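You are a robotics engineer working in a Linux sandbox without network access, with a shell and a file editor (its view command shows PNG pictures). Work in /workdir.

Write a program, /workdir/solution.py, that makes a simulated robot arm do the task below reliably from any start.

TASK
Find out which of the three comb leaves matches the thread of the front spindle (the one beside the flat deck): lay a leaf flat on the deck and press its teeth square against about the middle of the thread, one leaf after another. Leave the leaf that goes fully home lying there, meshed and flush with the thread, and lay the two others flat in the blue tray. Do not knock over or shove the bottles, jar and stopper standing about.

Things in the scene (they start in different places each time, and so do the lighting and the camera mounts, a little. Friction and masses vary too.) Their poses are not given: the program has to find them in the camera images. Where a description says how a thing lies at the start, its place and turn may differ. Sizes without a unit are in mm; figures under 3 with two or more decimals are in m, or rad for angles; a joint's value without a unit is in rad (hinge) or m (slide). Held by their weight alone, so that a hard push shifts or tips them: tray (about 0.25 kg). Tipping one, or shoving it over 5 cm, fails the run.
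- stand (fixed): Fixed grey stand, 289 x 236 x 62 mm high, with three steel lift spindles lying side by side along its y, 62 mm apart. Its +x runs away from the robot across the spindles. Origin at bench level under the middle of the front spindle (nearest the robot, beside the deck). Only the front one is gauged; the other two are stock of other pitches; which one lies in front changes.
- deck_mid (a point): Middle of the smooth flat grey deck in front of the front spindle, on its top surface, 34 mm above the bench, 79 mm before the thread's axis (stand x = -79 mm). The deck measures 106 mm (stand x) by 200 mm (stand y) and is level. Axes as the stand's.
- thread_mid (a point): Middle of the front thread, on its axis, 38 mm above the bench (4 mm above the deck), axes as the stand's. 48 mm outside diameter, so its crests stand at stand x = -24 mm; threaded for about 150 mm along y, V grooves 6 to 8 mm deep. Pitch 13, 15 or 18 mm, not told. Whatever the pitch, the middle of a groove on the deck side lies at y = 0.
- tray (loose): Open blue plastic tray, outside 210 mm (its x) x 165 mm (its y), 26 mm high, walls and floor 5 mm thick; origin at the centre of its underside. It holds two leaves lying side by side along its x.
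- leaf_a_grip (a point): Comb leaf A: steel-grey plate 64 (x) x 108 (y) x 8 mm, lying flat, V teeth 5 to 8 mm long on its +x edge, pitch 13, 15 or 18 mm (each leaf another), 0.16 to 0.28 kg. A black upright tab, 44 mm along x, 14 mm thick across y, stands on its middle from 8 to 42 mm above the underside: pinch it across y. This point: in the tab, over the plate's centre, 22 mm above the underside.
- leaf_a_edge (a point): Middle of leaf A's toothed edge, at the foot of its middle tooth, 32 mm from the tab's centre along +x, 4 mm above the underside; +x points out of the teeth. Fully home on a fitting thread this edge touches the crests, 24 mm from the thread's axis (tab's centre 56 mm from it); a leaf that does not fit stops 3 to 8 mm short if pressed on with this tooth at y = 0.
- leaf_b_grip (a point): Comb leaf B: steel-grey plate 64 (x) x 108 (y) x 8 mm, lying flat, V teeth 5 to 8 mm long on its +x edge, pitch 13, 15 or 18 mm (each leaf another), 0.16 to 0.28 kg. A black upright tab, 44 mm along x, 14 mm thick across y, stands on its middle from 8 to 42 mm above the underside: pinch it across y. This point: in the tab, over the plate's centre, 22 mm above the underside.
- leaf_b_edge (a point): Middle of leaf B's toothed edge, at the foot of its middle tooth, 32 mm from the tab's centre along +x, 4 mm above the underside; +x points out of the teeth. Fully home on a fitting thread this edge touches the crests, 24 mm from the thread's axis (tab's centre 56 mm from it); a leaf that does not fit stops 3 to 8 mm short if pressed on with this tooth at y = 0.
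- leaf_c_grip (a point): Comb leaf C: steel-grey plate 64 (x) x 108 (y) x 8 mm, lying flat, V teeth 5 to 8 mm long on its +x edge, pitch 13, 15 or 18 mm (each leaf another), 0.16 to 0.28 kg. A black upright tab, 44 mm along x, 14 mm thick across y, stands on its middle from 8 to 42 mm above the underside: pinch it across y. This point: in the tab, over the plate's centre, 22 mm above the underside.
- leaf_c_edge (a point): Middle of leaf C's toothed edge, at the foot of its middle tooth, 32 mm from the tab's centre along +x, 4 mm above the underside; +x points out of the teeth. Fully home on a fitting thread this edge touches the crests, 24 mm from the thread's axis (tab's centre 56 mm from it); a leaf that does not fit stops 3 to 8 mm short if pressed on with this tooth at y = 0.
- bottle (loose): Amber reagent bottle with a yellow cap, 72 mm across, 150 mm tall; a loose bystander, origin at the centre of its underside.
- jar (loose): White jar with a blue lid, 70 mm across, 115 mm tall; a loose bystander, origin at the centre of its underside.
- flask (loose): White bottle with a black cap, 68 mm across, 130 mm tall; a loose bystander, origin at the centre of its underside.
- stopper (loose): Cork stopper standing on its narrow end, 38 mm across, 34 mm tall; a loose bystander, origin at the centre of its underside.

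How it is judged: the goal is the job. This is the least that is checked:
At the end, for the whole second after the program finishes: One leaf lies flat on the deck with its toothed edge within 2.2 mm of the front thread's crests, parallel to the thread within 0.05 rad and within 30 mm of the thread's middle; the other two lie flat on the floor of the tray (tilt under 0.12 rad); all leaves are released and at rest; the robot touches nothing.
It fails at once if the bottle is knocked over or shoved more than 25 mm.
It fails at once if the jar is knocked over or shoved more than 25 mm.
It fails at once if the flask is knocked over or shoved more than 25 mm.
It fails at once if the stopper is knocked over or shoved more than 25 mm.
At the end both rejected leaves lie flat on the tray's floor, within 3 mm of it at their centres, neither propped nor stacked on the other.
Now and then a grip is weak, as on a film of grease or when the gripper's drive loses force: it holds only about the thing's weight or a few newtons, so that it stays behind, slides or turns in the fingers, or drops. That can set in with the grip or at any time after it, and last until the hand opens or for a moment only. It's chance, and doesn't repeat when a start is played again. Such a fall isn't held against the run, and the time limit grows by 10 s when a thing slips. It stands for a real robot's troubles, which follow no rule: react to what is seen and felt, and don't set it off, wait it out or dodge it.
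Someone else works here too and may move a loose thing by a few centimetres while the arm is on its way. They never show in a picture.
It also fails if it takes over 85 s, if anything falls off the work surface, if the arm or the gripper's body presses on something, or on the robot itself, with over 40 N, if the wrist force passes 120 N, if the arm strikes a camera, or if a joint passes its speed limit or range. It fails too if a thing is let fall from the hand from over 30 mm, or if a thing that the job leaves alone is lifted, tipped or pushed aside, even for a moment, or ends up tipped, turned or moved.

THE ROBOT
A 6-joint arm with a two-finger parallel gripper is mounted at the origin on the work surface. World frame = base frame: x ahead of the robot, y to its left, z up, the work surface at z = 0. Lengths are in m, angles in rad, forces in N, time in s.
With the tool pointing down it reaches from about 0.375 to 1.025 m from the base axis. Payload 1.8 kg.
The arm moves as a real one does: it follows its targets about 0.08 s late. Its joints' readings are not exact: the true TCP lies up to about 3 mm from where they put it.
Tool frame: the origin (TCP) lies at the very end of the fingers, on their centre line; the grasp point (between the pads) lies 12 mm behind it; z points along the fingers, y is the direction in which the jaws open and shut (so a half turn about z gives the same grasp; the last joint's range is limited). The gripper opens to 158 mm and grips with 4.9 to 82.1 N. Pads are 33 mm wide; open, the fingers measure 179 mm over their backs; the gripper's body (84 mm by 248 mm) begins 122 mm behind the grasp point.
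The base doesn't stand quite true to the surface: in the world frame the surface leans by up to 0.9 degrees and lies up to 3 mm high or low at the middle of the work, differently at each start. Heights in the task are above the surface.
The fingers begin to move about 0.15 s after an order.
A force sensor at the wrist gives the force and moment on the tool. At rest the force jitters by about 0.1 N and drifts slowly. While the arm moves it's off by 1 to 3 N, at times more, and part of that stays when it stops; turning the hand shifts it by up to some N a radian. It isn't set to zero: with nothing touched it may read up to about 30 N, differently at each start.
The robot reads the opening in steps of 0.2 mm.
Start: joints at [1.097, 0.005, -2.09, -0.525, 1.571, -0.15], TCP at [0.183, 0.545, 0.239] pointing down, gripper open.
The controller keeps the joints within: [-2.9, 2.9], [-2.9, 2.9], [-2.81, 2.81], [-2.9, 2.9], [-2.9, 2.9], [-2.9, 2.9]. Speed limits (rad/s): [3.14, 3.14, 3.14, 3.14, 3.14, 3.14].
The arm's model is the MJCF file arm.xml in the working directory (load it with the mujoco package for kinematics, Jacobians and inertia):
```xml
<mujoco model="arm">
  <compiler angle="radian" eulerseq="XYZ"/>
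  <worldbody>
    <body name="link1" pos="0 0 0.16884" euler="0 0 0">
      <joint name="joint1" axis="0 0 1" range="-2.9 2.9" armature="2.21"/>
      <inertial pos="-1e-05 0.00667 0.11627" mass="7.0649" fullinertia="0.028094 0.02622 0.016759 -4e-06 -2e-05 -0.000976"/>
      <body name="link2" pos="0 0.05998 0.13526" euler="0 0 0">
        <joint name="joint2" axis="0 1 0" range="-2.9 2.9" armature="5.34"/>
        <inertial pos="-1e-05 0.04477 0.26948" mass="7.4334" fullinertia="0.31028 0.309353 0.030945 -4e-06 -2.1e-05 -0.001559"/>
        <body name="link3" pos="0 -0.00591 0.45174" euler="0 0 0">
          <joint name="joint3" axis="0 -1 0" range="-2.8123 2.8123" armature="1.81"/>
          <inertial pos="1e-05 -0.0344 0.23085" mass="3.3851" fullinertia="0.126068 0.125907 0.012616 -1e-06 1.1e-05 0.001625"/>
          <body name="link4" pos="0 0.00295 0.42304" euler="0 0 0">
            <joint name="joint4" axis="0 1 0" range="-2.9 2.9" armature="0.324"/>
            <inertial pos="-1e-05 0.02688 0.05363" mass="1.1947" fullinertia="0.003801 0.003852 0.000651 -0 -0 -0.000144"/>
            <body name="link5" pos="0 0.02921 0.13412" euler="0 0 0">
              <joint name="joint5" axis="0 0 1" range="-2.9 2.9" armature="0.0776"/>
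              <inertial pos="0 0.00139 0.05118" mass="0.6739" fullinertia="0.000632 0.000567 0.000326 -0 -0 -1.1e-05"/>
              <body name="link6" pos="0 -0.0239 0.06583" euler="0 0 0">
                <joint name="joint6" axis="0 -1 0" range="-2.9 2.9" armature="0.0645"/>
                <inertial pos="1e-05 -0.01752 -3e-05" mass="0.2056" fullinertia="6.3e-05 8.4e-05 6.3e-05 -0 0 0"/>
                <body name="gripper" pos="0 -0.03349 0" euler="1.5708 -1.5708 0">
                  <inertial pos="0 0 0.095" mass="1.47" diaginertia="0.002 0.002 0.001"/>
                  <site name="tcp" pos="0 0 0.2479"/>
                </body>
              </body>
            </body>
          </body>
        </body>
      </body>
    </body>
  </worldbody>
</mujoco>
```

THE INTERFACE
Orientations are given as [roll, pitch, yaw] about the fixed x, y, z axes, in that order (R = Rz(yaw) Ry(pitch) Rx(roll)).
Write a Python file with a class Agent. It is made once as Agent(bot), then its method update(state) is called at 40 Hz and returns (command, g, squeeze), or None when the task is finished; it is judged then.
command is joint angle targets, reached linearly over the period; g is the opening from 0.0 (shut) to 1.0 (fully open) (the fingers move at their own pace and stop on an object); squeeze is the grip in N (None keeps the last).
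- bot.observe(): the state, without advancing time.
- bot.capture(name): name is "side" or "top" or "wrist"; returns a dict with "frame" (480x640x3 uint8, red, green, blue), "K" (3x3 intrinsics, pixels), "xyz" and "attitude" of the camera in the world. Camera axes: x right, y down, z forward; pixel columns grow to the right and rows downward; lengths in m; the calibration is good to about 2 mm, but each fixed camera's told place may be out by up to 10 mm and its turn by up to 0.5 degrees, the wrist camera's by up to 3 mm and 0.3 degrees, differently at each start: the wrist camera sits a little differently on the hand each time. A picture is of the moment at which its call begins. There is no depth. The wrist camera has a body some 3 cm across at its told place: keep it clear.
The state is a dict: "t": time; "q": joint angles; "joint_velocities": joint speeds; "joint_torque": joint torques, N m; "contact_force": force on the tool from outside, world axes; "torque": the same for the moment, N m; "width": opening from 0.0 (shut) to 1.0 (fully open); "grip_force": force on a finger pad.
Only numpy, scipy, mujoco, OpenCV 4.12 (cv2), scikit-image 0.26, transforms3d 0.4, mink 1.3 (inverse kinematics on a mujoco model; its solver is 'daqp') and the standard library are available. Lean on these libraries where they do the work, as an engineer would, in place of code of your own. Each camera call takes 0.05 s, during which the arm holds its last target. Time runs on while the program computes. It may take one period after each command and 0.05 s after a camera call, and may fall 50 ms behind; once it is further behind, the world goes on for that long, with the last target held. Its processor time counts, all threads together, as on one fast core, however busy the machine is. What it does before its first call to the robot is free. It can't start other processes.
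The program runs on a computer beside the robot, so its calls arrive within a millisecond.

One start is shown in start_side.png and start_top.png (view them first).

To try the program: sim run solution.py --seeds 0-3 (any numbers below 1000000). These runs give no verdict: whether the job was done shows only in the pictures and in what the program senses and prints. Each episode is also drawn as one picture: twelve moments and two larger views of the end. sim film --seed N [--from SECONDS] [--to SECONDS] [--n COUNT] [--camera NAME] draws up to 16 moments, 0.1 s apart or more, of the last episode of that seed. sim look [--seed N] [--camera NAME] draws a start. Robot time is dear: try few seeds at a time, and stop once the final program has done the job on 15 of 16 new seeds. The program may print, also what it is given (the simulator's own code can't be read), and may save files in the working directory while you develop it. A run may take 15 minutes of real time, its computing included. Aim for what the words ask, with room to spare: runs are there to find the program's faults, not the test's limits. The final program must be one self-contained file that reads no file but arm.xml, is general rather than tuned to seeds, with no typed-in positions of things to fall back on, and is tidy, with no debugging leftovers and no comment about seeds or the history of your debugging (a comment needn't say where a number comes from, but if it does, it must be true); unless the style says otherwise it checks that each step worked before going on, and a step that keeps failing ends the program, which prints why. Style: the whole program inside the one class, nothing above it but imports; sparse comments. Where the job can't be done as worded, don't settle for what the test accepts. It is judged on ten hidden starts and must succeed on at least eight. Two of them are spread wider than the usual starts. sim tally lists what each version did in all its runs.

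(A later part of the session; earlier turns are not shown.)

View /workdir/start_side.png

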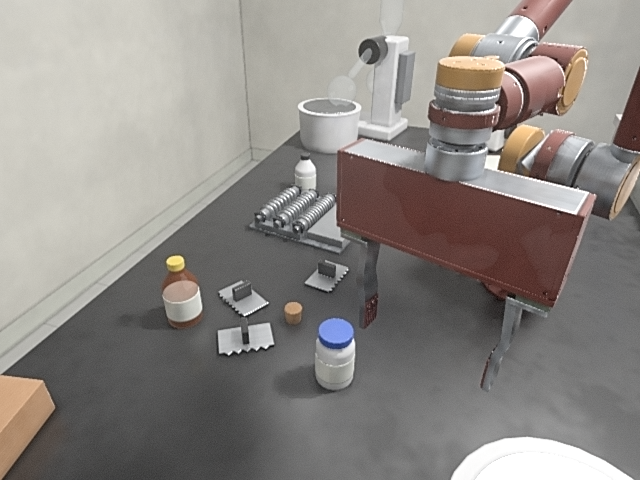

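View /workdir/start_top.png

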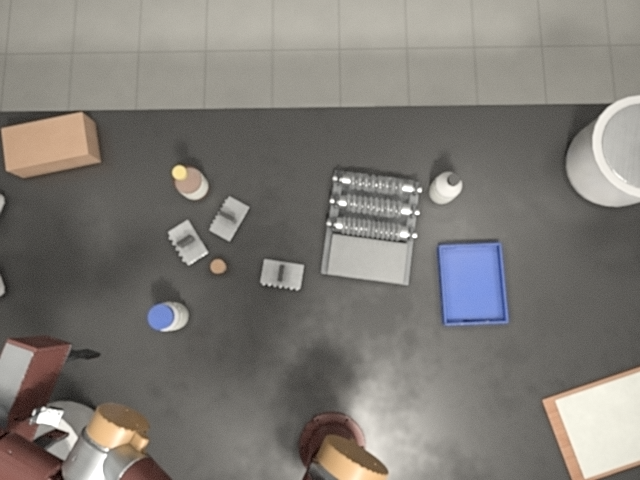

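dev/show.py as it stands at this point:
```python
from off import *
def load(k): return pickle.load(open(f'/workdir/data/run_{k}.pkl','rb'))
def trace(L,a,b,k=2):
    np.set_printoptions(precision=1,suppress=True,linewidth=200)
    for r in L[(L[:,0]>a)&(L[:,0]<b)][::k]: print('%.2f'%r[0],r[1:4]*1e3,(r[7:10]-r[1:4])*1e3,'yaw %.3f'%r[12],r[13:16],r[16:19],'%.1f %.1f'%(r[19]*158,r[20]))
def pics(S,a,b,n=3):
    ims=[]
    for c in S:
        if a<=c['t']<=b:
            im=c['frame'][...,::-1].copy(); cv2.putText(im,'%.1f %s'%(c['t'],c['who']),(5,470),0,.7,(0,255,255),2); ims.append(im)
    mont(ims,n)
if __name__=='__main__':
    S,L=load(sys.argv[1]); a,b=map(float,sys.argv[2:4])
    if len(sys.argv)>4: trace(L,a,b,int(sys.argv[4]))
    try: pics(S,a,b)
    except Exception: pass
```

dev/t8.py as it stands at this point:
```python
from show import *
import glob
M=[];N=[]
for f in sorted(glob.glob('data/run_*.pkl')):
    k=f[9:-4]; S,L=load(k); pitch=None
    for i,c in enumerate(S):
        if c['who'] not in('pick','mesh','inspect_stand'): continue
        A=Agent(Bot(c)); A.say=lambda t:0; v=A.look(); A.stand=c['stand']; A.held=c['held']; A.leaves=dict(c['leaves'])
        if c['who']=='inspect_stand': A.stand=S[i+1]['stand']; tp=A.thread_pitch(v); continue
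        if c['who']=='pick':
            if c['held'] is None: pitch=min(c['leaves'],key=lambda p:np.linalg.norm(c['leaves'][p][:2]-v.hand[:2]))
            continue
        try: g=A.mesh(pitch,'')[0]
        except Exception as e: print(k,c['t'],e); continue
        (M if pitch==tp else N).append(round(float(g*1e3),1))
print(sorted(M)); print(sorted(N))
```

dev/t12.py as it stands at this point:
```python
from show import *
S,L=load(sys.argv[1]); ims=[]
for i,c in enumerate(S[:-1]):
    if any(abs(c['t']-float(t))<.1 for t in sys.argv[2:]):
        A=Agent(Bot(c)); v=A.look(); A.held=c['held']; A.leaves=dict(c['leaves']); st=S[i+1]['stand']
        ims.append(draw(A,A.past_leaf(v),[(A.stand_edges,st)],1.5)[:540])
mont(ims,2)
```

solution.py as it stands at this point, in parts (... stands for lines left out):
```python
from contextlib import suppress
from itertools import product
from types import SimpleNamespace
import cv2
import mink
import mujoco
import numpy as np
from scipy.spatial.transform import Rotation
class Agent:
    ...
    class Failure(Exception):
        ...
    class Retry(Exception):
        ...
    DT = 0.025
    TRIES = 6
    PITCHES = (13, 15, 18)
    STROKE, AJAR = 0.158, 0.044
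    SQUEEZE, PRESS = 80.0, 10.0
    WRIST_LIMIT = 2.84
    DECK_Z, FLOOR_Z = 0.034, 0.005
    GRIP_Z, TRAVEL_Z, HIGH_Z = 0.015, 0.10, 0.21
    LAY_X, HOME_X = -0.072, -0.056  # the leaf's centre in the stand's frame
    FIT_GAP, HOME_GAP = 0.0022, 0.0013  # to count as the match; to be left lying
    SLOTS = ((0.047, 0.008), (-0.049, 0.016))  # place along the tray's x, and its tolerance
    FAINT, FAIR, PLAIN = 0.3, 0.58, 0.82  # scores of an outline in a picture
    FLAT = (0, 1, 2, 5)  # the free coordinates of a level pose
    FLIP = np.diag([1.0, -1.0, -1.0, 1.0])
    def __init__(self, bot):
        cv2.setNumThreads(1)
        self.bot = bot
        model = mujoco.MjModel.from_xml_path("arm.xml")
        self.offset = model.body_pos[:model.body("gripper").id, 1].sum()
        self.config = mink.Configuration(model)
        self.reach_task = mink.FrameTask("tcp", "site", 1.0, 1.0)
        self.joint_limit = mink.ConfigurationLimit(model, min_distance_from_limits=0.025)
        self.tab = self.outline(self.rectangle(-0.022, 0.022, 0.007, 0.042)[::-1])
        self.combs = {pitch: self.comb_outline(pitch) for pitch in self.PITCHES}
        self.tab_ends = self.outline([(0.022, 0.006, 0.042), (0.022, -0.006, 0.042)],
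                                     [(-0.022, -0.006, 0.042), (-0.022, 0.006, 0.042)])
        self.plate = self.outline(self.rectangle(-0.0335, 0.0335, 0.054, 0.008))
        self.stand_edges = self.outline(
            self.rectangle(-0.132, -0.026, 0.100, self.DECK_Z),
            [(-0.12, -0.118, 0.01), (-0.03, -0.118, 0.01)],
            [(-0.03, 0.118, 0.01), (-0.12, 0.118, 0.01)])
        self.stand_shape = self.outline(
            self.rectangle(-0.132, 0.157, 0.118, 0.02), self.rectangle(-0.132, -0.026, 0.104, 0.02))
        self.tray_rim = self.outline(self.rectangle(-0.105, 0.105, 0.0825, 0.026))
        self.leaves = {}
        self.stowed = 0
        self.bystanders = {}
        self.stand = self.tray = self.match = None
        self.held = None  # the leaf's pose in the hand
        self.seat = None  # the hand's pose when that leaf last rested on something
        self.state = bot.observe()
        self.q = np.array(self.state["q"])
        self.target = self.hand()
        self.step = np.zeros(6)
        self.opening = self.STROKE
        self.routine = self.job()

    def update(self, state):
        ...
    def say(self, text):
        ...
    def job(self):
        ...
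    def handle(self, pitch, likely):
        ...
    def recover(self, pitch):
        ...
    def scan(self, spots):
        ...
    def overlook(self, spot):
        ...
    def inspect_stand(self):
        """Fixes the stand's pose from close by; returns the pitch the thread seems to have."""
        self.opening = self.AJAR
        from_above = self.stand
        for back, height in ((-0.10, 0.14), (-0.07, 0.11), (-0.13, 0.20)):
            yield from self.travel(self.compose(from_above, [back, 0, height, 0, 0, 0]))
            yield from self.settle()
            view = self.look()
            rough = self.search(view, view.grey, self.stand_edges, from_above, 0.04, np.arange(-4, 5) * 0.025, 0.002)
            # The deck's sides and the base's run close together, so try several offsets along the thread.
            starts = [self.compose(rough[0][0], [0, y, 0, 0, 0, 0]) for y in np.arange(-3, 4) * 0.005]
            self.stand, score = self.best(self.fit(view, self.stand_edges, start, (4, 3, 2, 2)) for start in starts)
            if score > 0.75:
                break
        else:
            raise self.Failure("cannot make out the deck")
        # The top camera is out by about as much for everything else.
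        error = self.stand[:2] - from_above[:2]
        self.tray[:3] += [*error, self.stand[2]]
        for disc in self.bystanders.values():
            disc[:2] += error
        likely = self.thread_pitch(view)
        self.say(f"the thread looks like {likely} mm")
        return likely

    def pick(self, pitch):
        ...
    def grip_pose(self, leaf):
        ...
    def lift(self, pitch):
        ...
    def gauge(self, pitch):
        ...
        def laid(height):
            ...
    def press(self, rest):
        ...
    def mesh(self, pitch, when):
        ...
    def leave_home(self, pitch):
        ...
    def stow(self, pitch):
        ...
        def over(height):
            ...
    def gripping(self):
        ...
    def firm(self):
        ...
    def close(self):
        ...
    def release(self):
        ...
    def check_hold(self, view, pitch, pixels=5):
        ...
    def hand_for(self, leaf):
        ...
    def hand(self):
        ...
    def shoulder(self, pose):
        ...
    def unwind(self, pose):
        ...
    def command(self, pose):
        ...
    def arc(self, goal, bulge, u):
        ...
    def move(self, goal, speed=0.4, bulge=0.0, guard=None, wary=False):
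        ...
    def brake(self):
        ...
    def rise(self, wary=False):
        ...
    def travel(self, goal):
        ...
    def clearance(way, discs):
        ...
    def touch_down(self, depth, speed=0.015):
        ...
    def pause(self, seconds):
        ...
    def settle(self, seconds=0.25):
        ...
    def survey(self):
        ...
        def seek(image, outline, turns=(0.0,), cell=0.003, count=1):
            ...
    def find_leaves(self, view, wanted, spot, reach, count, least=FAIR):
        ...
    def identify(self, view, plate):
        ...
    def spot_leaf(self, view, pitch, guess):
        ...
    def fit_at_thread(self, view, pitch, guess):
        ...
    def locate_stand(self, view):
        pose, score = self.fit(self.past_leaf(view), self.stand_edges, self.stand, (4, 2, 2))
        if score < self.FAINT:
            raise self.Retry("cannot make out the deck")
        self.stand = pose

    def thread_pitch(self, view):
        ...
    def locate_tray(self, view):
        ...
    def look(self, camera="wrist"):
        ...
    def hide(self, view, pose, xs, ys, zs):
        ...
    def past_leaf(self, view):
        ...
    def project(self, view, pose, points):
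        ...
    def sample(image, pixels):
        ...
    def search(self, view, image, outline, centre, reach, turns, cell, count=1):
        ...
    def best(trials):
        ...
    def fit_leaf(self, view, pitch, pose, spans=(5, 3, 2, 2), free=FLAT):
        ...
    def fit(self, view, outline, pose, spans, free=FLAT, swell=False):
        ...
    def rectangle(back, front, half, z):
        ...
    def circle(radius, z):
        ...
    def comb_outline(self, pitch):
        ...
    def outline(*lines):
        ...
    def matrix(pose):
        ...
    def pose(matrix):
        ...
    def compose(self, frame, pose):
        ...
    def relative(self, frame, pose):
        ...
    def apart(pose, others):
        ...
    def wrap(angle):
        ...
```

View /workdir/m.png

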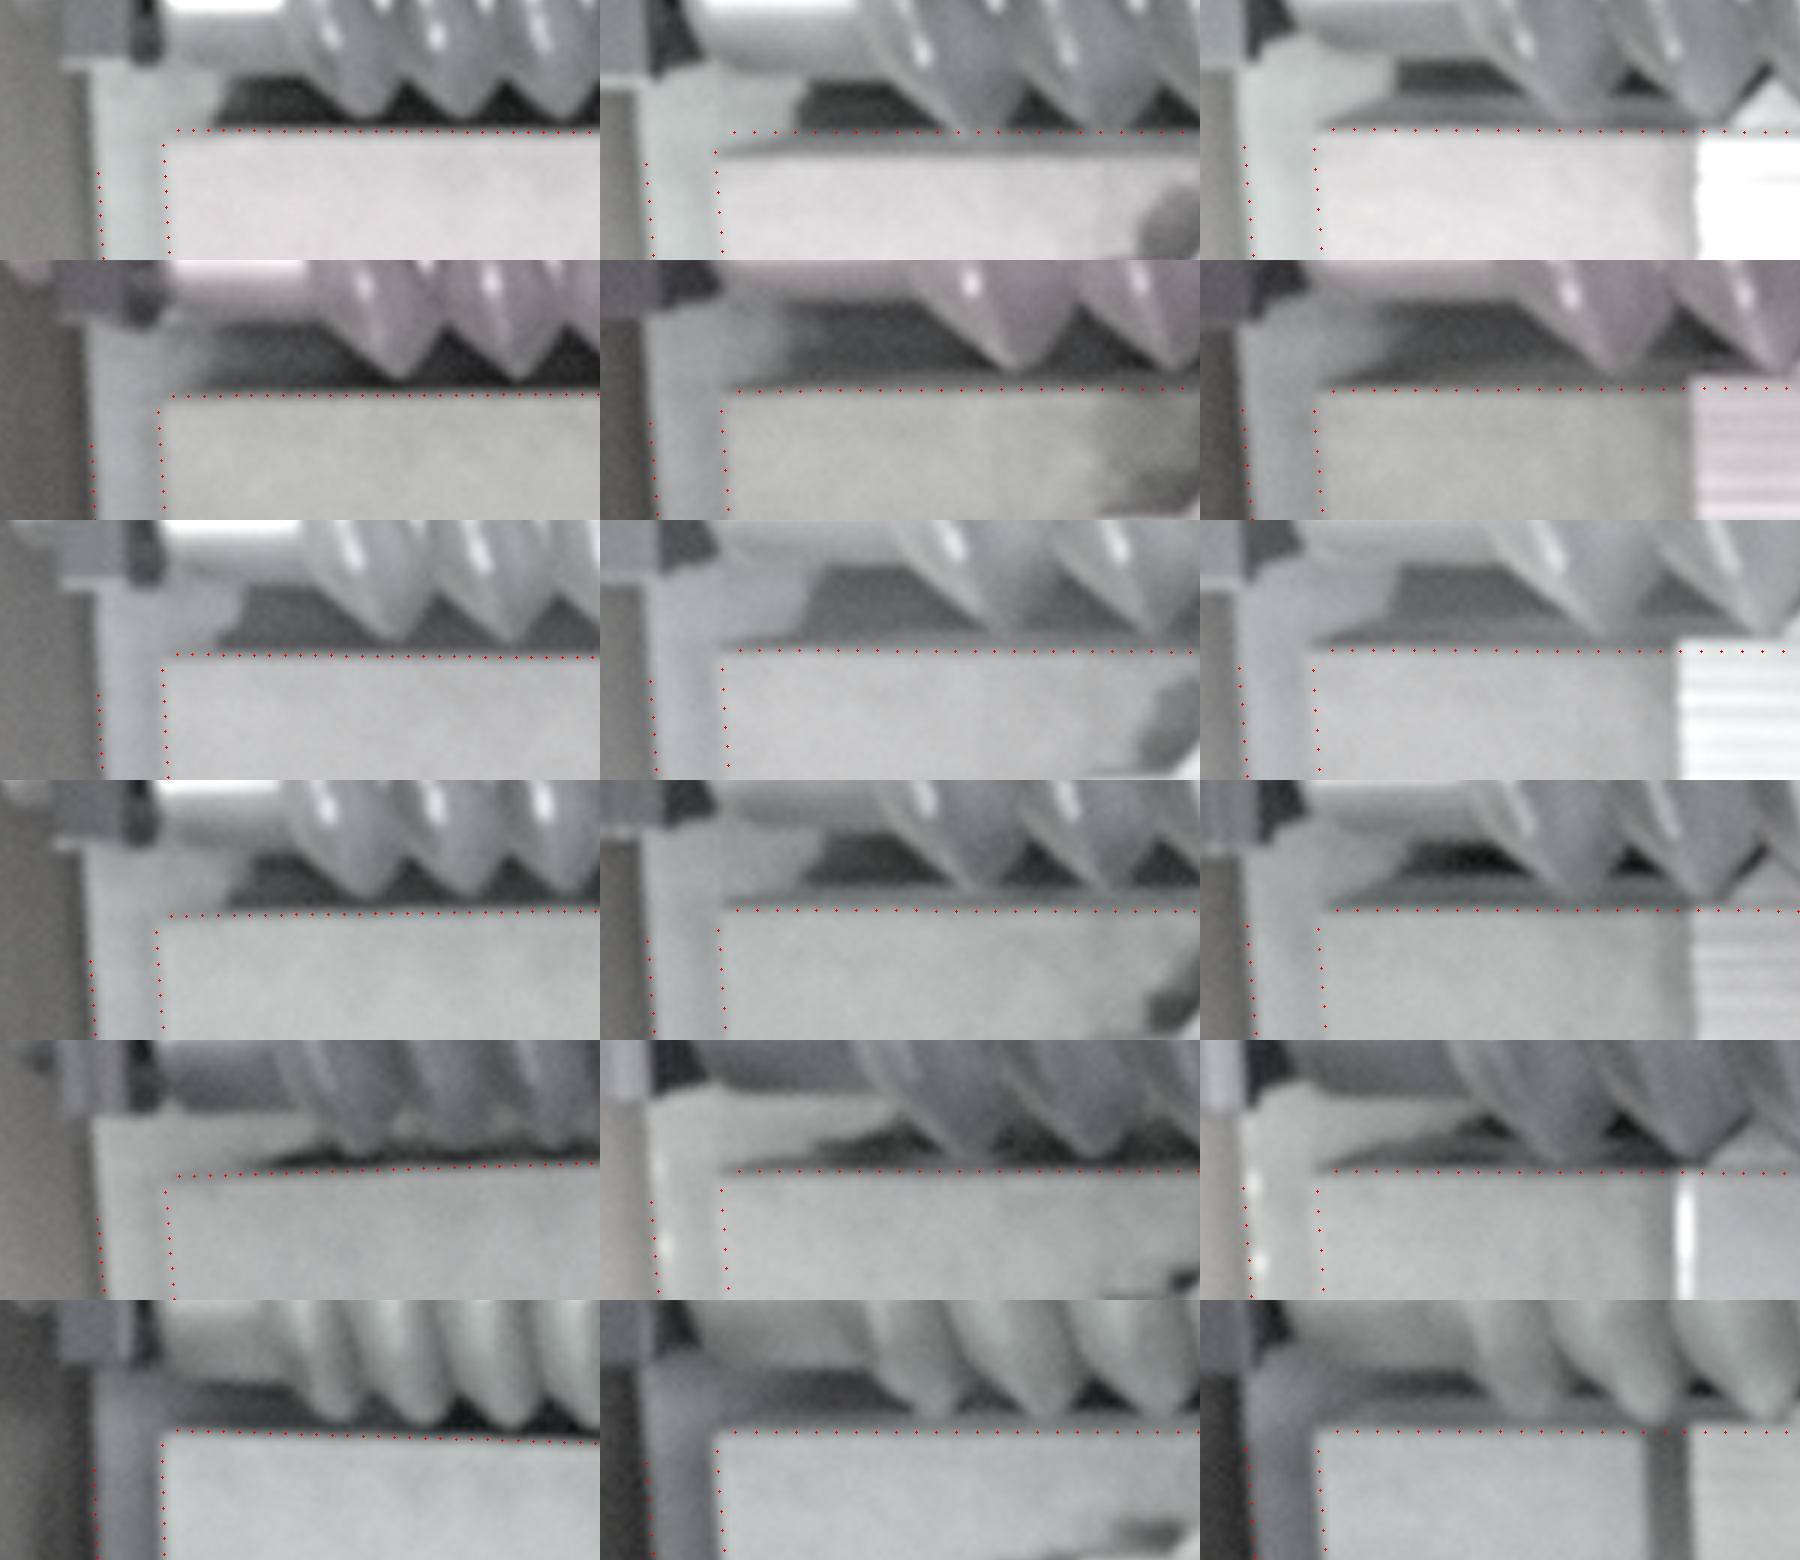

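```bash
cd /workdir; cat > dev/t14.py <<'E'
from show import *
import glob
for k in sys.argv[1:] or [f[9:-4] for f in sorted(glob.glob('data/run_*.pkl'))]:
    S,L=load(k); ref=None; print(k)
    for i,c in enumerate(S[:-1]):
        if c['who']=='inspect_stand': ref=S[i+1]['stand']
        if c['who'] in('gauge','mesh'):
            A=Agent(Bot(c)); v=A.look(); A.held=c['held']; A.leaves=dict(c['leaves']); v=A.past_leaf(v)
            out=[]
            for x in (-0.004,-0.002,0,0.002,0.004):
                p,s=A.fit(v,A.stand_edges,A.compose(ref,[x,0,0,0,0,0]),(3,2,2))
                out.append('%5.1f/%.2f'%(A.relative(ref,p)[0]*1e3,s))
            print('  %.1f %-6s'%(c['t'],c['who']),'  '.join(out))
E
python dev/t14.py 35562 59855 540737 424486
```

```text
35562
  8.3 gauge   -0.9/0.78   -0.7/0.77    1.4/0.78    1.6/0.78    1.6/0.77
  9.2 gauge   -0.9/0.80   -0.9/0.80   -0.9/0.80    2.1/0.78    2.1/0.78
  11.7 mesh    -1.1/0.78   -1.1/0.78   -1.1/0.78    2.7/0.72    2.7/0.72
  24.9 gauge   -0.5/0.71   -0.2/0.72    0.7/0.81    1.6/0.79    1.6/0.79
  25.8 gauge   -0.9/0.79   -0.9/0.79   -0.9/0.79    2.0/0.77    2.1/0.77
  28.6 mesh    -1.0/0.79   -1.0/0.79   -1.0/0.79    2.8/0.72    2.8/0.72
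  42.3 gauge   -0.9/0.73   -0.7/0.73   -0.4/0.73    1.9/0.76    1.9/0.76
  43.2 gauge   -1.0/0.79   -1.0/0.79   -1.0/0.79    2.1/0.77    2.1/0.77
  46.5 mesh    -1.1/0.75   -1.2/0.75   -1.1/0.75    3.3/0.69    3.3/0.69
  51.0 gauge   -0.4/0.72   -0.2/0.72    1.2/0.80    1.8/0.78    1.8/0.78
  51.9 gauge   -1.0/0.79   -1.0/0.79   -1.0/0.79    2.1/0.78    2.1/0.78
  54.9 mesh    -1.1/0.76   -1.1/0.76   -1.1/0.76    0.9/0.70    3.3/0.69
  59.4 gauge   -0.4/0.71   -0.4/0.71    1.2/0.80    1.7/0.78    1.7/0.78
  60.2 gauge   -0.9/0.79   -0.9/0.79   -0.9/0.79    2.1/0.79    2.1/0.79
  63.4 mesh    -1.1/0.76   -1.1/0.76   -1.1/0.76    3.2/0.69    3.2/0.69
  64.4 mesh    -0.9/0.81   -0.9/0.81   -0.9/0.81    2.9/0.74    3.0/0.74
59855
  9.9 gauge   -0.1/0.82   -0.0/0.82    0.0/0.82    2.1/0.81    2.0/0.81
  10.6 gauge   -0.2/0.81   -0.2/0.81   -0.2/0.81    2.4/0.71    2.4/0.71
  13.1 mesh    -1.3/0.79   -0.0/0.84    0.0/0.84    0.0/0.84    3.4/0.76
  26.3 gauge   -0.2/0.81   -0.2/0.81   -0.1/0.81    2.0/0.79    2.0/0.79
  27.0 gauge   -0.2/0.80   -0.1/0.80   -0.1/0.80    1.1/0.78    2.4/0.71
  29.5 mesh    -0.2/0.85   -0.1/0.85   -0.1/0.85   -0.1/0.85    3.4/0.77
  42.5 gauge   -0.1/0.81   -0.0/0.81    0.0/0.81    2.1/0.81    2.1/0.81
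  43.2 gauge   -0.3/0.79   -0.1/0.79   -0.1/0.79    2.4/0.72    2.4/0.72
  46.2 mesh    -0.2/0.85   -0.1/0.85   -0.1/0.85   -0.1/0.85    3.8/0.76
  47.6 mesh    -0.4/0.92   -0.3/0.92   -0.3/0.92   -0.3/0.92   -0.3/0.92
540737
  7.9 gauge   -0.1/0.84   -0.1/0.84   -0.1/0.84   -0.1/0.84   -0.1/0.84
  8.8 gauge   -0.3/0.84   -0.3/0.84   -0.3/0.84   -0.3/0.84    2.0/0.67
  11.7 mesh    -0.5/0.81   -0.5/0.80   -0.5/0.80   -0.5/0.80    2.7/0.69
  24.5 gauge    0.1/0.82    0.1/0.82    0.1/0.82    0.1/0.82    0.1/0.82
  25.3 gauge   -0.2/0.81   -0.1/0.80   -0.1/0.81   -0.1/0.81    3.8/0.60
  28.9 mesh    -0.6/0.79   -0.6/0.78   -0.6/0.78   -0.6/0.78    2.6/0.68
  42.8 gauge   -0.1/0.83   -0.1/0.83   -0.1/0.83   -0.1/0.83   -0.1/0.83
  43.7 gauge   -0.4/0.83   -0.2/0.83   -0.3/0.83   -0.3/0.83    4.0/0.61
  46.8 mesh    -0.6/0.81   -0.6/0.80   -0.6/0.80   -0.6/0.80    3.3/0.69
  47.8 mesh    -0.3/0.82   -0.3/0.82   -0.3/0.82   -0.3/0.82   -0.2/0.83
424486
  7.6 gauge   -0.1/0.93   -0.1/0.93   -0.1/0.93   -0.1/0.93   -0.1/0.93
  8.5 gauge   -0.2/0.92   -0.1/0.92   -0.2/0.92    2.3/0.76    2.3/0.76
  11.7 mesh    -0.3/0.91   -0.3/0.91   -0.3/0.91   -0.3/0.91    3.9/0.79
  17.2 gauge    0.1/0.94    0.0/0.94    0.0/0.94    0.0/0.94    0.1/0.94
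  18.1 gauge   -0.1/0.92   -0.1/0.93   -0.1/0.92    1.8/0.79    1.9/0.79
  21.3 mesh    -0.3/0.91   -0.3/0.91   -0.3/0.91   -0.3/0.91    3.6/0.79
  22.3 mesh    -0.4/0.93   -0.4/0.94   -0.4/0.94   -0.4/0.94    2.8/0.83
```

```bash
cd /workdir; python - <<'E'
import sys; sys.path.insert(0,'dev')
s=open('solution.py').read()
def rep(a,b):
    global s
    assert s.count(a)==1,a
    s=s.replace(a,b)
rep("""        self.stand = self.tray = self.match = None
""","""        self.stand = self.tray = self.match = None
        self.anchor = None  # the stand's pose as first seen from close by
""")
rep("""        # The top camera is out by about as much for everything else.
""","""        self.anchor = self.stand
        # The top camera is out by about as much for everything else.
""")
rep("""        pose, score = self.fit(self.past_leaf(view), self.stand_edges, self.stand, (4, 2, 2))
""","""        # From low down the foot of the deck's far side shows as a second edge, so start short of both.
        start = self.compose(self.anchor, [-0.002, 0, 0, 0, 0, 0])
        pose, score = self.fit(self.past_leaf(view), self.stand_edges, start, (3, 3, 2, 2))
""")
open('solution.py','w').write(s)
E
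cat > dev/t8.py <<'E'
from show import *
import glob
M=[];N=[];D=[]
for f in sorted(glob.glob('data/run_*.pkl')):
    k=f[9:-4]; S,L=load(k); pitch=None; d=[]
    for i,c in enumerate(S[:-1]):
        if c['who'] not in('pick','mesh','inspect_stand','gauge'): continue
        A=Agent(Bot(c)); A.say=lambda t:0; v=A.look(); A.stand=c['stand']; A.held=c['held']; A.leaves=dict(c['leaves'])
        if c['who']=='inspect_stand': anchor=A.stand=S[i+1]['stand']; tp=A.thread_pitch(v); continue
        if c['who']=='pick':
            if c['held'] is None: pitch=min(c['leaves'],key=lambda p:np.linalg.norm(c['leaves'][p][:2]-v.hand[:2]))
            continue
        A.anchor=anchor
        A.locate_stand(v); d.append(A.relative(anchor,A.stand)[[0,1,2,5]]*1e3)
        if c['who']=='gauge': continue
        try: g=A.mesh(pitch,'')[0]
        except Exception as e: print(k,c['t'],e); continue
        (M if pitch==tp else N).append(round(float(g*1e3),1))
    if d: print(k,np.round(np.min(d,0),1),np.round(np.max(d,0),1))
print(sorted(M)); print(sorted(N))
E
python dev/t8.py; grep -n "locate_stand\|stand=" dev/t10.py
```

```text
104111 [-0.1 -0.  -0.5  0.1] [ 0.3  0.1 -0.3  1.7]
172307 [-0.6 -0.3 -0.8 -1.5] [ 0.1  0.1 -0.3  2.3]
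175359 [ 0.2 -0.2 -0.7 -3.5] [ 0.9  0.2 -0.4  3. ]
179513 [-0.4 -0.1 -0.3 -0.9] [ 0.6  0.2 -0.1  1.5]
19561 [-0.1  0.  -1.  -2.1] [ 1.1  0.4 -0.6  1.4]
206169 [-0.6  0.4 -0.4 -0.1] [ 0.1  0.6 -0.3  2.4]
212652 [-0.3 -0.  -0.9 -1. ] [ 0.4  0.2 -0.7  1.5]
231272 [-0.2  0.3 -1.6 -2.9] [ 1.   1.3 -0.8  9.8]
253156 [-0.2 -0.2 -0.6 -0.2] [ 0.1  0.1 -0.3  2.1]
290082 [-0.2 -0.2 -0.5 -0.5] [ 0.5  0.1 -0.2  2.8]
304025 [-0.3  0.3 -0.3 -3. ] [ 0.3  0.4 -0.1 -0.8]
347482 [-0.7 -0.1 -0.4 -1.5] [ 0.6  0.8 -0.3  8.2]
347705 [-0.3 -0.1 -0.8 -5.3] [ 0.8  0.5 -0.5  2.3]
352810 [ 0.1 -0.3 -1.1 -1.6] [ 1.4  0.4 -0.5  6.1]
35562 [-1.2  0.  -1.  -0.9] [ 0.6  1.1 -0.7 12.5]
381183 [-0.5 -0.5 -0.7 -2.2] [ 0.5 -0.2 -0.5  0.4]
424486 [-0.4 -0.3 -0.6 -2.5] [ 0.  -0.  -0.3  0.7]
514034 [-0.  -0.2 -0.7 -5. ] [ 0.6  0.4 -0.3  2. ]
530024 [-4.1 -0.2 -0.5 -0.9] [ 1.   0.8 -0.1 11.6]
540737 [-0.6 -0.3 -1.2 -2.6] [ 0.1  0.  -0.6  0.6]
59855 [-0.3 -0.1 -1.1  0.4] [ 0.   0.1 -0.4  2.8]
[-0.5, -0.5, -0.5, -0.4, -0.4, -0.3, -0.3, -0.3, -0.3, -0.3, -0.2, -0.2, -0.2, -0.2, -0.1, -0.1, -0.0, -0.0, 0.0, 0.1, 0.1, 0.1, 0.1, 0.1, 0.1, 0.1, 0.2, 0.2, 0.2, 0.3, 0.3, 0.3, 0.4, 0.4, 0.4, 0.4, 0.5, 0.5, 0.6, 0.7, 0.7, 0.8, 0.9, 1.0, 1.0, 1.3]
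[3.6, 3.7, 3.7, 3.8, 3.8, 4.0, 4.0, 4.1, 4.1, 4.1, 4.2, 4.2, 4.2, 4.2, 4.2, 4.3, 4.4, 4.4, 4.4, 4.5, 4.5, 4.7, 4.7, 4.8, 4.9, 4.9, 4.9, 5.0, 5.0, 5.2, 5.2, 5.4, 6.0, 6.0, 6.0, 6.0, 6.3, 6.5, 6.7, 7.1]
8:        A=Agent(Bot(c)); A.say=lambda t:0; v=A.look(); A.stand=c['stand']; A.held=c['held']; A.leaves=dict(c['leaves'])
```

```bash
cd /workdir; python dev/t14.py 530024 231272 347482; python dev/t11.py 530024
```

```text
530024
  7.8 gauge   -4.2/0.71   -4.1/0.71    1.4/0.81    1.4/0.81    1.4/0.81
  8.7 gauge   -4.0/0.78   -0.2/0.72   -0.0/0.70    2.2/0.75    2.2/0.75
  11.7 mesh    -3.4/0.75   -2.3/0.74   -0.2/0.77   -0.2/0.77    3.2/0.72
  26.7 gauge   -4.0/0.70   -3.8/0.70    0.7/0.76    1.4/0.79    1.4/0.79
  27.6 gauge   -4.4/0.79    0.0/0.67    1.8/0.76    1.9/0.75    1.8/0.76
  30.7 mesh    -4.5/0.76   -0.3/0.79   -0.3/0.79   -0.3/0.79    3.2/0.72
  42.8 gauge   -4.8/0.72   -0.1/0.76    0.6/0.79    1.2/0.80    1.2/0.80
  43.7 gauge   -4.5/0.78    0.1/0.66    1.1/0.69    1.7/0.76    1.7/0.76
  46.6 mesh    -4.4/0.75   -0.2/0.77   -0.2/0.77   -0.2/0.76    3.5/0.71
  47.6 mesh    -4.8/0.79   -0.5/0.83   -0.5/0.83   -0.5/0.83   -0.4/0.83
231272
  17.3 gauge    0.5/0.87    0.7/0.89    1.0/0.89    1.0/0.89    1.0/0.89
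  18.2 gauge   -0.0/0.82    0.2/0.82    0.2/0.82    0.7/0.81    2.3/0.80
  21.4 mesh    -0.5/0.83   -0.1/0.83   -0.0/0.83   -0.0/0.83    3.2/0.76
  33.6 gauge    0.3/0.86    0.5/0.86    0.6/0.86    0.7/0.87    0.7/0.87
  34.5 gauge    0.0/0.81    0.1/0.80    0.2/0.80    1.9/0.81    2.4/0.80
  36.7 mesh    -0.5/0.82   -0.0/0.82    0.0/0.82    0.1/0.81    2.9/0.78
  47.5 gauge    0.3/0.90    0.4/0.90    0.4/0.90    0.4/0.90    0.5/0.90
  48.4 gauge   -0.1/0.82    0.1/0.82    0.1/0.82    0.6/0.79    2.2/0.80
  51.2 mesh    -0.6/0.82   -0.2/0.82   -0.1/0.81   -0.1/0.81    3.8/0.75
  52.2 mesh    -0.2/0.89   -0.2/0.89   -0.1/0.89   -0.1/0.89    1.2/0.83
347482
  16.1 gauge    0.0/0.84    0.3/0.86    0.5/0.87    0.5/0.87    0.6/0.87
  16.9 gauge   -0.6/0.85   -0.6/0.85   -0.6/0.85    1.8/0.80    1.8/0.80
  20.7 mesh    -0.5/0.87   -0.5/0.87   -0.5/0.87   -0.5/0.87    2.6/0.79
  44.2 gauge    0.0/0.83    0.1/0.83    0.2/0.83    0.2/0.83    0.4/0.84
  45.0 gauge   -0.5/0.84   -0.5/0.84   -0.5/0.84    1.3/0.84    1.2/0.84
  47.9 mesh    -0.6/0.88   -0.6/0.88   -0.6/0.88   -0.6/0.88    2.6/0.80
  61.2 gauge    0.0/0.81    0.3/0.82    0.6/0.86    0.7/0.86    0.8/0.86
  62.0 gauge   -0.5/0.86   -0.5/0.86   -0.5/0.86    1.4/0.81    1.8/0.79
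  65.5 mesh    -0.7/0.89   -0.7/0.89   -0.7/0.89   -0.7/0.89    3.2/0.78
  66.5 mesh    -0.6/0.89   -0.6/0.89   -0.6/0.89   -0.7/0.89    2.9/0.79
530024
  3.0 inspect_stand  [-0.  0.  0. -0.] [-92.4   5.5 141. ]
  7.8 gauge          [ 1.4  0.3 -0.1  3.4] [-73.8   4.   96.7]
  8.7 gauge          [ 2.2 -0.1 -0.4  0.3] [-72.4   0.8  54.8]
  11.7 mesh           [-0.2  0.2 -0.4  4.1] [-62.1  -0.3  47.4]
  26.7 gauge          [ 0.8  0.  -0.1  0.5] [-72.5   1.5  98. ]
  27.6 gauge          [ 1.9  0.2 -0.2  2.9] [-72.3   0.6  57.4]
  30.7 mesh           [-0.3  0.3 -0.3  5.8] [-60.6   0.8  48.6]
  42.8 gauge          [ 0.6  0.1 -0.2  1. ] [-73.3   2.3  99.7]
  43.7 gauge          [ 1.7  0.1 -0.2  2. ] [-72.2   0.1  57.8]
  46.6 mesh           [-0.1  0.1 -0.3  2. ] [-55.3   2.8  52.4]
  47.6 mesh           [-0.5  0.3 -0.1  4. ] [-54.5   5.5  87.2]
```

```bash
cd /workdir; cat > dev/t15.py <<'E'
from show import *
import glob
opts=[(x,sp) for x in(-0.001,-0.0005,0) for sp in((2,2),(2,2,2),(3,2,2))]
R={o:{'gauge':[],'mesh':[]} for o in opts}
for f in sorted(glob.glob('data/run_*.pkl')):
    S,L=load(f[9:-4])
    for i,c in enumerate(S[:-1]):
        if c['who']=='inspect_stand': ref=S[i+1]['stand']
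        if c['who'] in('gauge','mesh'):
            A=Agent(Bot(c)); v=A.look(); A.held=c['held']; A.leaves=dict(c['leaves']); v=A.past_leaf(v)
            for o in opts:
                p,s=A.fit(v,A.stand_edges,A.compose(ref,[o[0],0,0,0,0,0]),o[1])
                R[o][c['who']].append([*A.relative(ref,p)[[0,1,2,5]]*1e3,s])
for o in opts:
    for w in('gauge','mesh'):
        a=np.array(R[o][w]); print(o,w,np.round(a.min(0),2),np.round(a.max(0),2),np.round(a.std(0),2))
E
python dev/t15.py; python dev/t12.py 530024 3.0 8.7 11.7 47.6
```

View /workdir/m.png

```text
(-0.001, (2, 2)) gauge [-1.04 -0.41 -1.17 -3.    0.67] [ 0.72  0.78 -0.12  4.67  0.95] [0.34 0.24 0.25 1.45 0.06]
(-0.001, (2, 2)) mesh [-1.16 -0.44 -1.17 -3.02  0.75] [ 0.82  0.58 -0.09  5.93  0.96] [0.38 0.25 0.3  1.65 0.05]
(-0.001, (2, 2, 2)) gauge [-1.04 -0.39 -1.18 -4.75  0.66] [ 1.04  1.05 -0.11  6.72  0.95] [0.39 0.25 0.25 1.74 0.06]
(-0.001, (2, 2, 2)) mesh [-1.15 -0.48 -1.26 -3.26  0.75] [ 0.87  0.58 -0.11  5.65  0.96] [0.38 0.25 0.3  1.63 0.05]
(-0.001, (3, 2, 2)) gauge [-1.04 -0.37 -1.18 -4.55  0.67] [ 1.15  1.25 -0.09  9.71  0.95] [0.41 0.27 0.25 2.11 0.06]
(-0.001, (3, 2, 2)) mesh [-1.18 -0.48 -1.48 -3.04  0.75] [ 0.86  0.58 -0.1   5.57  0.96] [0.38 0.25 0.3  1.61 0.05]
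(-0.0005, (2, 2)) gauge [-1.02 -0.41 -1.13 -3.07  0.67] [ 0.89  0.89 -0.12  5.95  0.95] [0.36 0.24 0.25 1.59 0.06]
(-0.0005, (2, 2)) mesh [-1.13 -0.47 -1.2  -3.42  0.75] [ 0.86  0.57 -0.11  5.62  0.96] [0.38 0.25 0.3  1.61 0.05]
(-0.0005, (2, 2, 2)) gauge [-1.03 -0.4  -1.16 -4.7   0.66] [ 1.15  1.16 -0.09  7.49  0.95] [0.4  0.26 0.25 1.89 0.06]
(-0.0005, (2, 2, 2)) mesh [-1.17 -0.47 -1.25 -3.23  0.75] [ 0.87  0.58 -0.12  5.65  0.96] [0.38 0.25 0.29 1.61 0.05]
(-0.0005, (3, 2, 2)) gauge [-1.03 -0.4  -1.15 -5.27  0.66] [ 1.3   1.32 -0.09 12.51  0.95] [0.43 0.29 0.26 2.5  0.06]
(-0.0005, (3, 2, 2)) mesh [-1.19 -0.46 -1.47 -2.9   0.75] [ 0.9   0.57 -0.12  5.59  0.96] [0.38 0.25 0.3  1.61 0.05]
(0, (2, 2)) gauge [-1.01 -0.37 -1.11 -3.74  0.65] [ 1.01  1.   -0.09  7.16  0.95] [0.38 0.25 0.25 1.79 0.06]
(0, (2, 2)) mesh [-1.17 -0.49 -1.18 -2.92  0.75] [ 0.92  0.58 -0.11  5.72  0.96] [0.38 0.25 0.29 1.63 0.05]
(0, (2, 2, 2)) gauge [-1.03 -0.37 -1.16 -4.45  0.65] [ 1.29  1.26 -0.08  8.65  0.95] [0.41 0.26 0.25 2.03 0.06]
(0, (2, 2, 2)) mesh [-1.12 -0.46 -1.25 -3.2   0.75] [ 0.9   0.57 -0.11  5.59  0.96] [0.38 0.25 0.29 1.58 0.05]
(0, (3, 2, 2)) gauge [-1.01 -0.34 -1.16 -5.35  0.69] [ 1.76  1.35 -0.07 12.64  0.95] [0.5  0.28 0.26 2.52 0.06]
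(0, (3, 2, 2)) mesh [-1.13 -0.47 -1.43 -3.25  0.75] [ 0.88  0.57 -0.12  5.59  0.96] [0.38 0.26 0.3  1.59 0.05]
```

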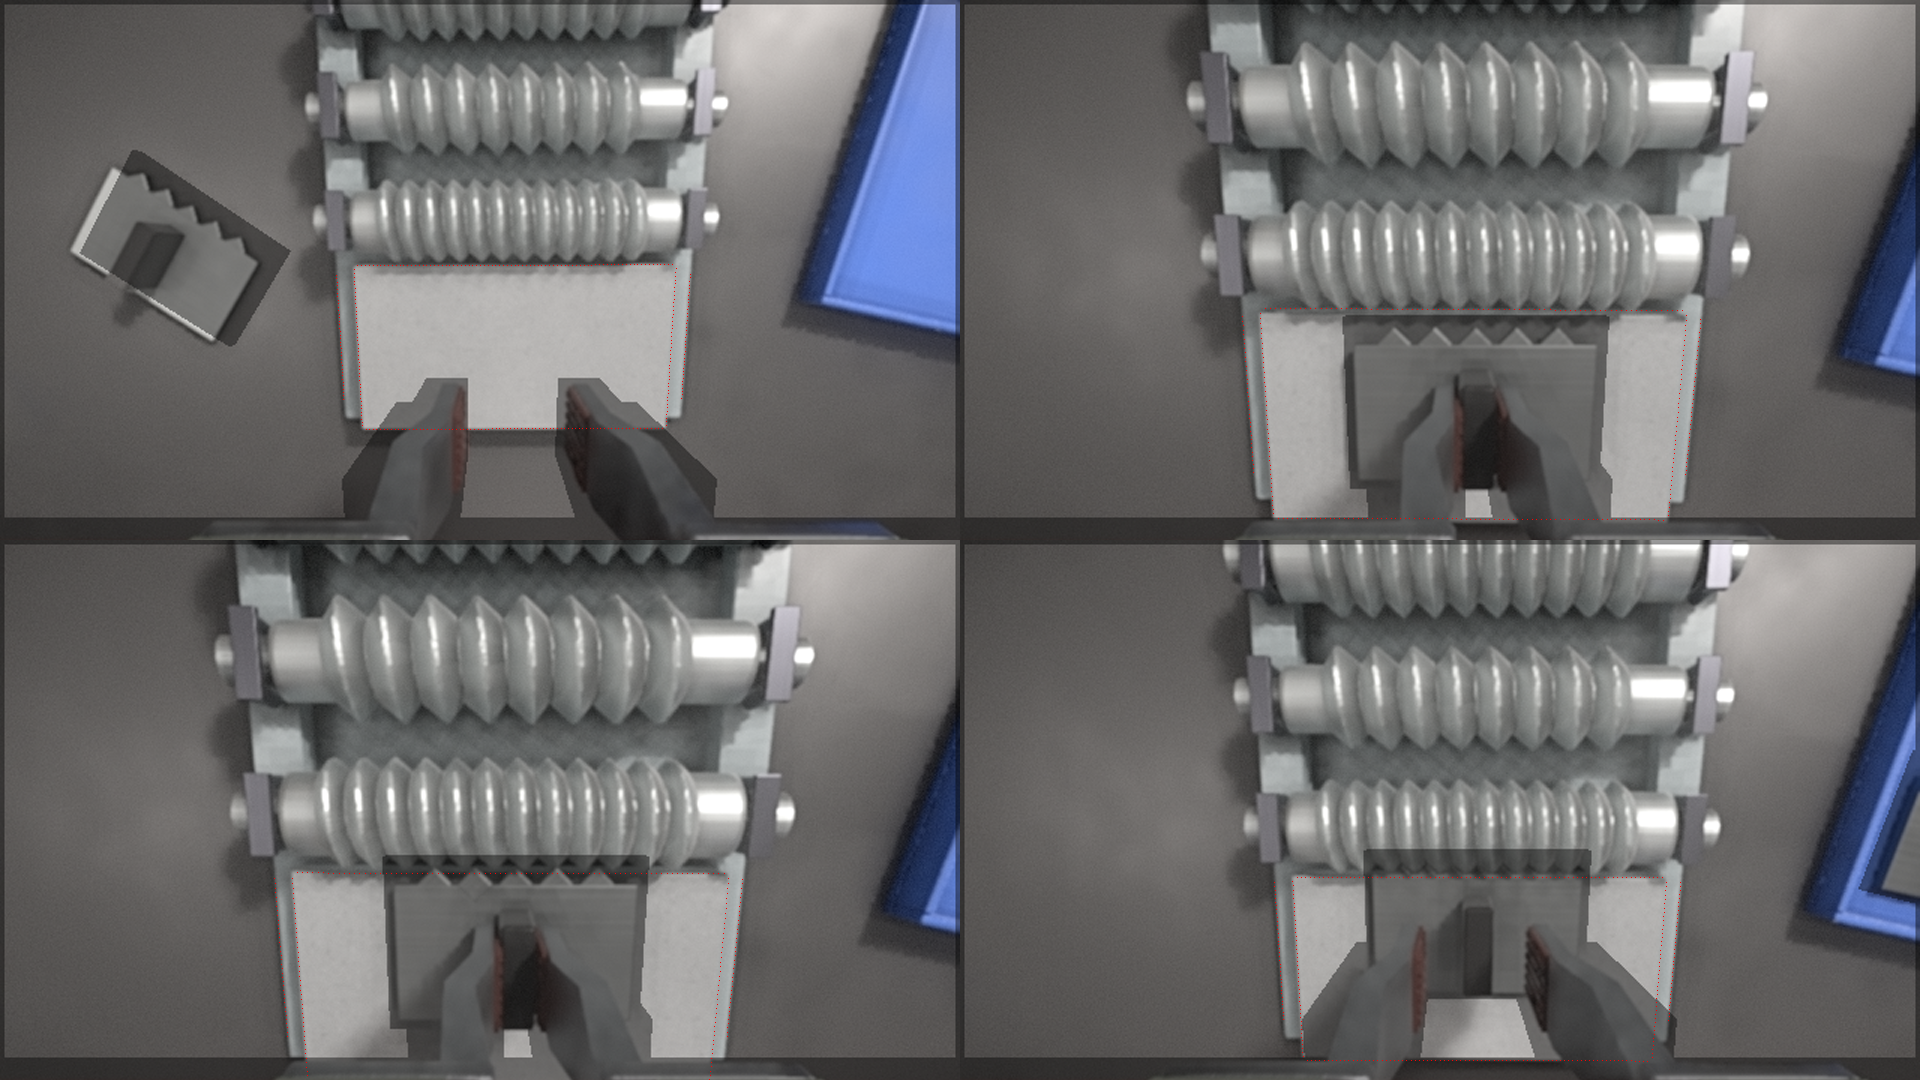

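```bash
cd /workdir; python - <<'E'
s=open('solution.py').read()
def rep(a,b):
    global s
    assert s.count(a)==1,a
    s=s.replace(a,b)
rep("""        # From low down the foot of the deck's far side shows as a second edge, so start short of both.
        start = self.compose(self.anchor, [-0.002, 0, 0, 0, 0, 0])
        pose, score = self.fit(self.past_leaf(view), self.stand_edges, start, (3, 3, 2, 2))
""","""        # A narrow search: the deck's far edge lies between the spindle's shadow and the foot of its own side.
        start = self.compose(self.anchor, [-0.001, 0, 0, 0, 0, 0])
        pose, score = self.fit(self.past_leaf(view), self.stand_edges, start, (2, 2))
""")
open('solution.py','w').write(s)
E
python dev/t8.py | tail -3; awk 'length>120' solution.py; md5sum solution.py; sim run solution.py --seeds 1006
```

```text
59855 [-0.3 -0.1 -1.1  0.5] [ 0.   0.1 -0.4  2.8]
[-0.5, -0.5, -0.5, -0.4, -0.4, -0.3, -0.3, -0.3, -0.3, -0.3, -0.2, -0.2, -0.2, -0.1, -0.1, -0.1, -0.1, -0.0, -0.0, 0.0, 0.1, 0.1, 0.1, 0.1, 0.1, 0.1, 0.1, 0.2, 0.2, 0.3, 0.3, 0.4, 0.4, 0.4, 0.4, 0.5, 0.5, 0.5, 0.6, 0.6, 0.7, 0.7, 0.9, 0.9, 1.0, 1.2]
[3.5, 3.7, 3.8, 3.8, 4.0, 4.0, 4.0, 4.1, 4.1, 4.2, 4.2, 4.2, 4.2, 4.2, 4.3, 4.4, 4.4, 4.4, 4.4, 4.5, 4.7, 4.8, 4.8, 4.9, 4.9, 4.9, 5.0, 5.1, 5.2, 5.3, 5.4, 5.7, 6.0, 6.0, 6.0, 6.0, 6.3, 6.5, 6.6, 7.1]
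93138d26b416985646be66077464b846  solution.py
seed 1006: ran (49.93 s, 0.57 s of it while the program computed)
  peaks (forces smoothed over 0.04 s; joint_speed as a share of its limit): {'wrist_N': 19.67, 'joint_speed': 0.81}; upsets: ['leaf_a was moved 27 mm at 3.8 s']
  printed:
      2.9 s  the thread looks like 15 mm
     12.2 s  18 mm leaf pressed: 6.1 mm short, -0.2 mm along, -0.003 rad
     17.9 s  18 mm leaf in the tray at 47, -1, 3 mm, 0.01 rad
     29.5 s  13 mm leaf pressed: 4.2 mm short, -0.4 mm along, -0.003 rad
     35.2 s  13 mm leaf in the tray at -48, -1, 5 mm, 0.01 rad
     47.2 s  15 mm leaf pressed: 0.9 mm short, 0.1 mm along, -0.002 rad
     48.2 s  15 mm leaf let go: -0.1 mm short, -0.2 mm along, 0.007 rad
     48.6 s  done: the 15 mm leaf matches the thread
seed 1006 drawn, picture: /workdir/pics/film_37_1006.png
1 run
```

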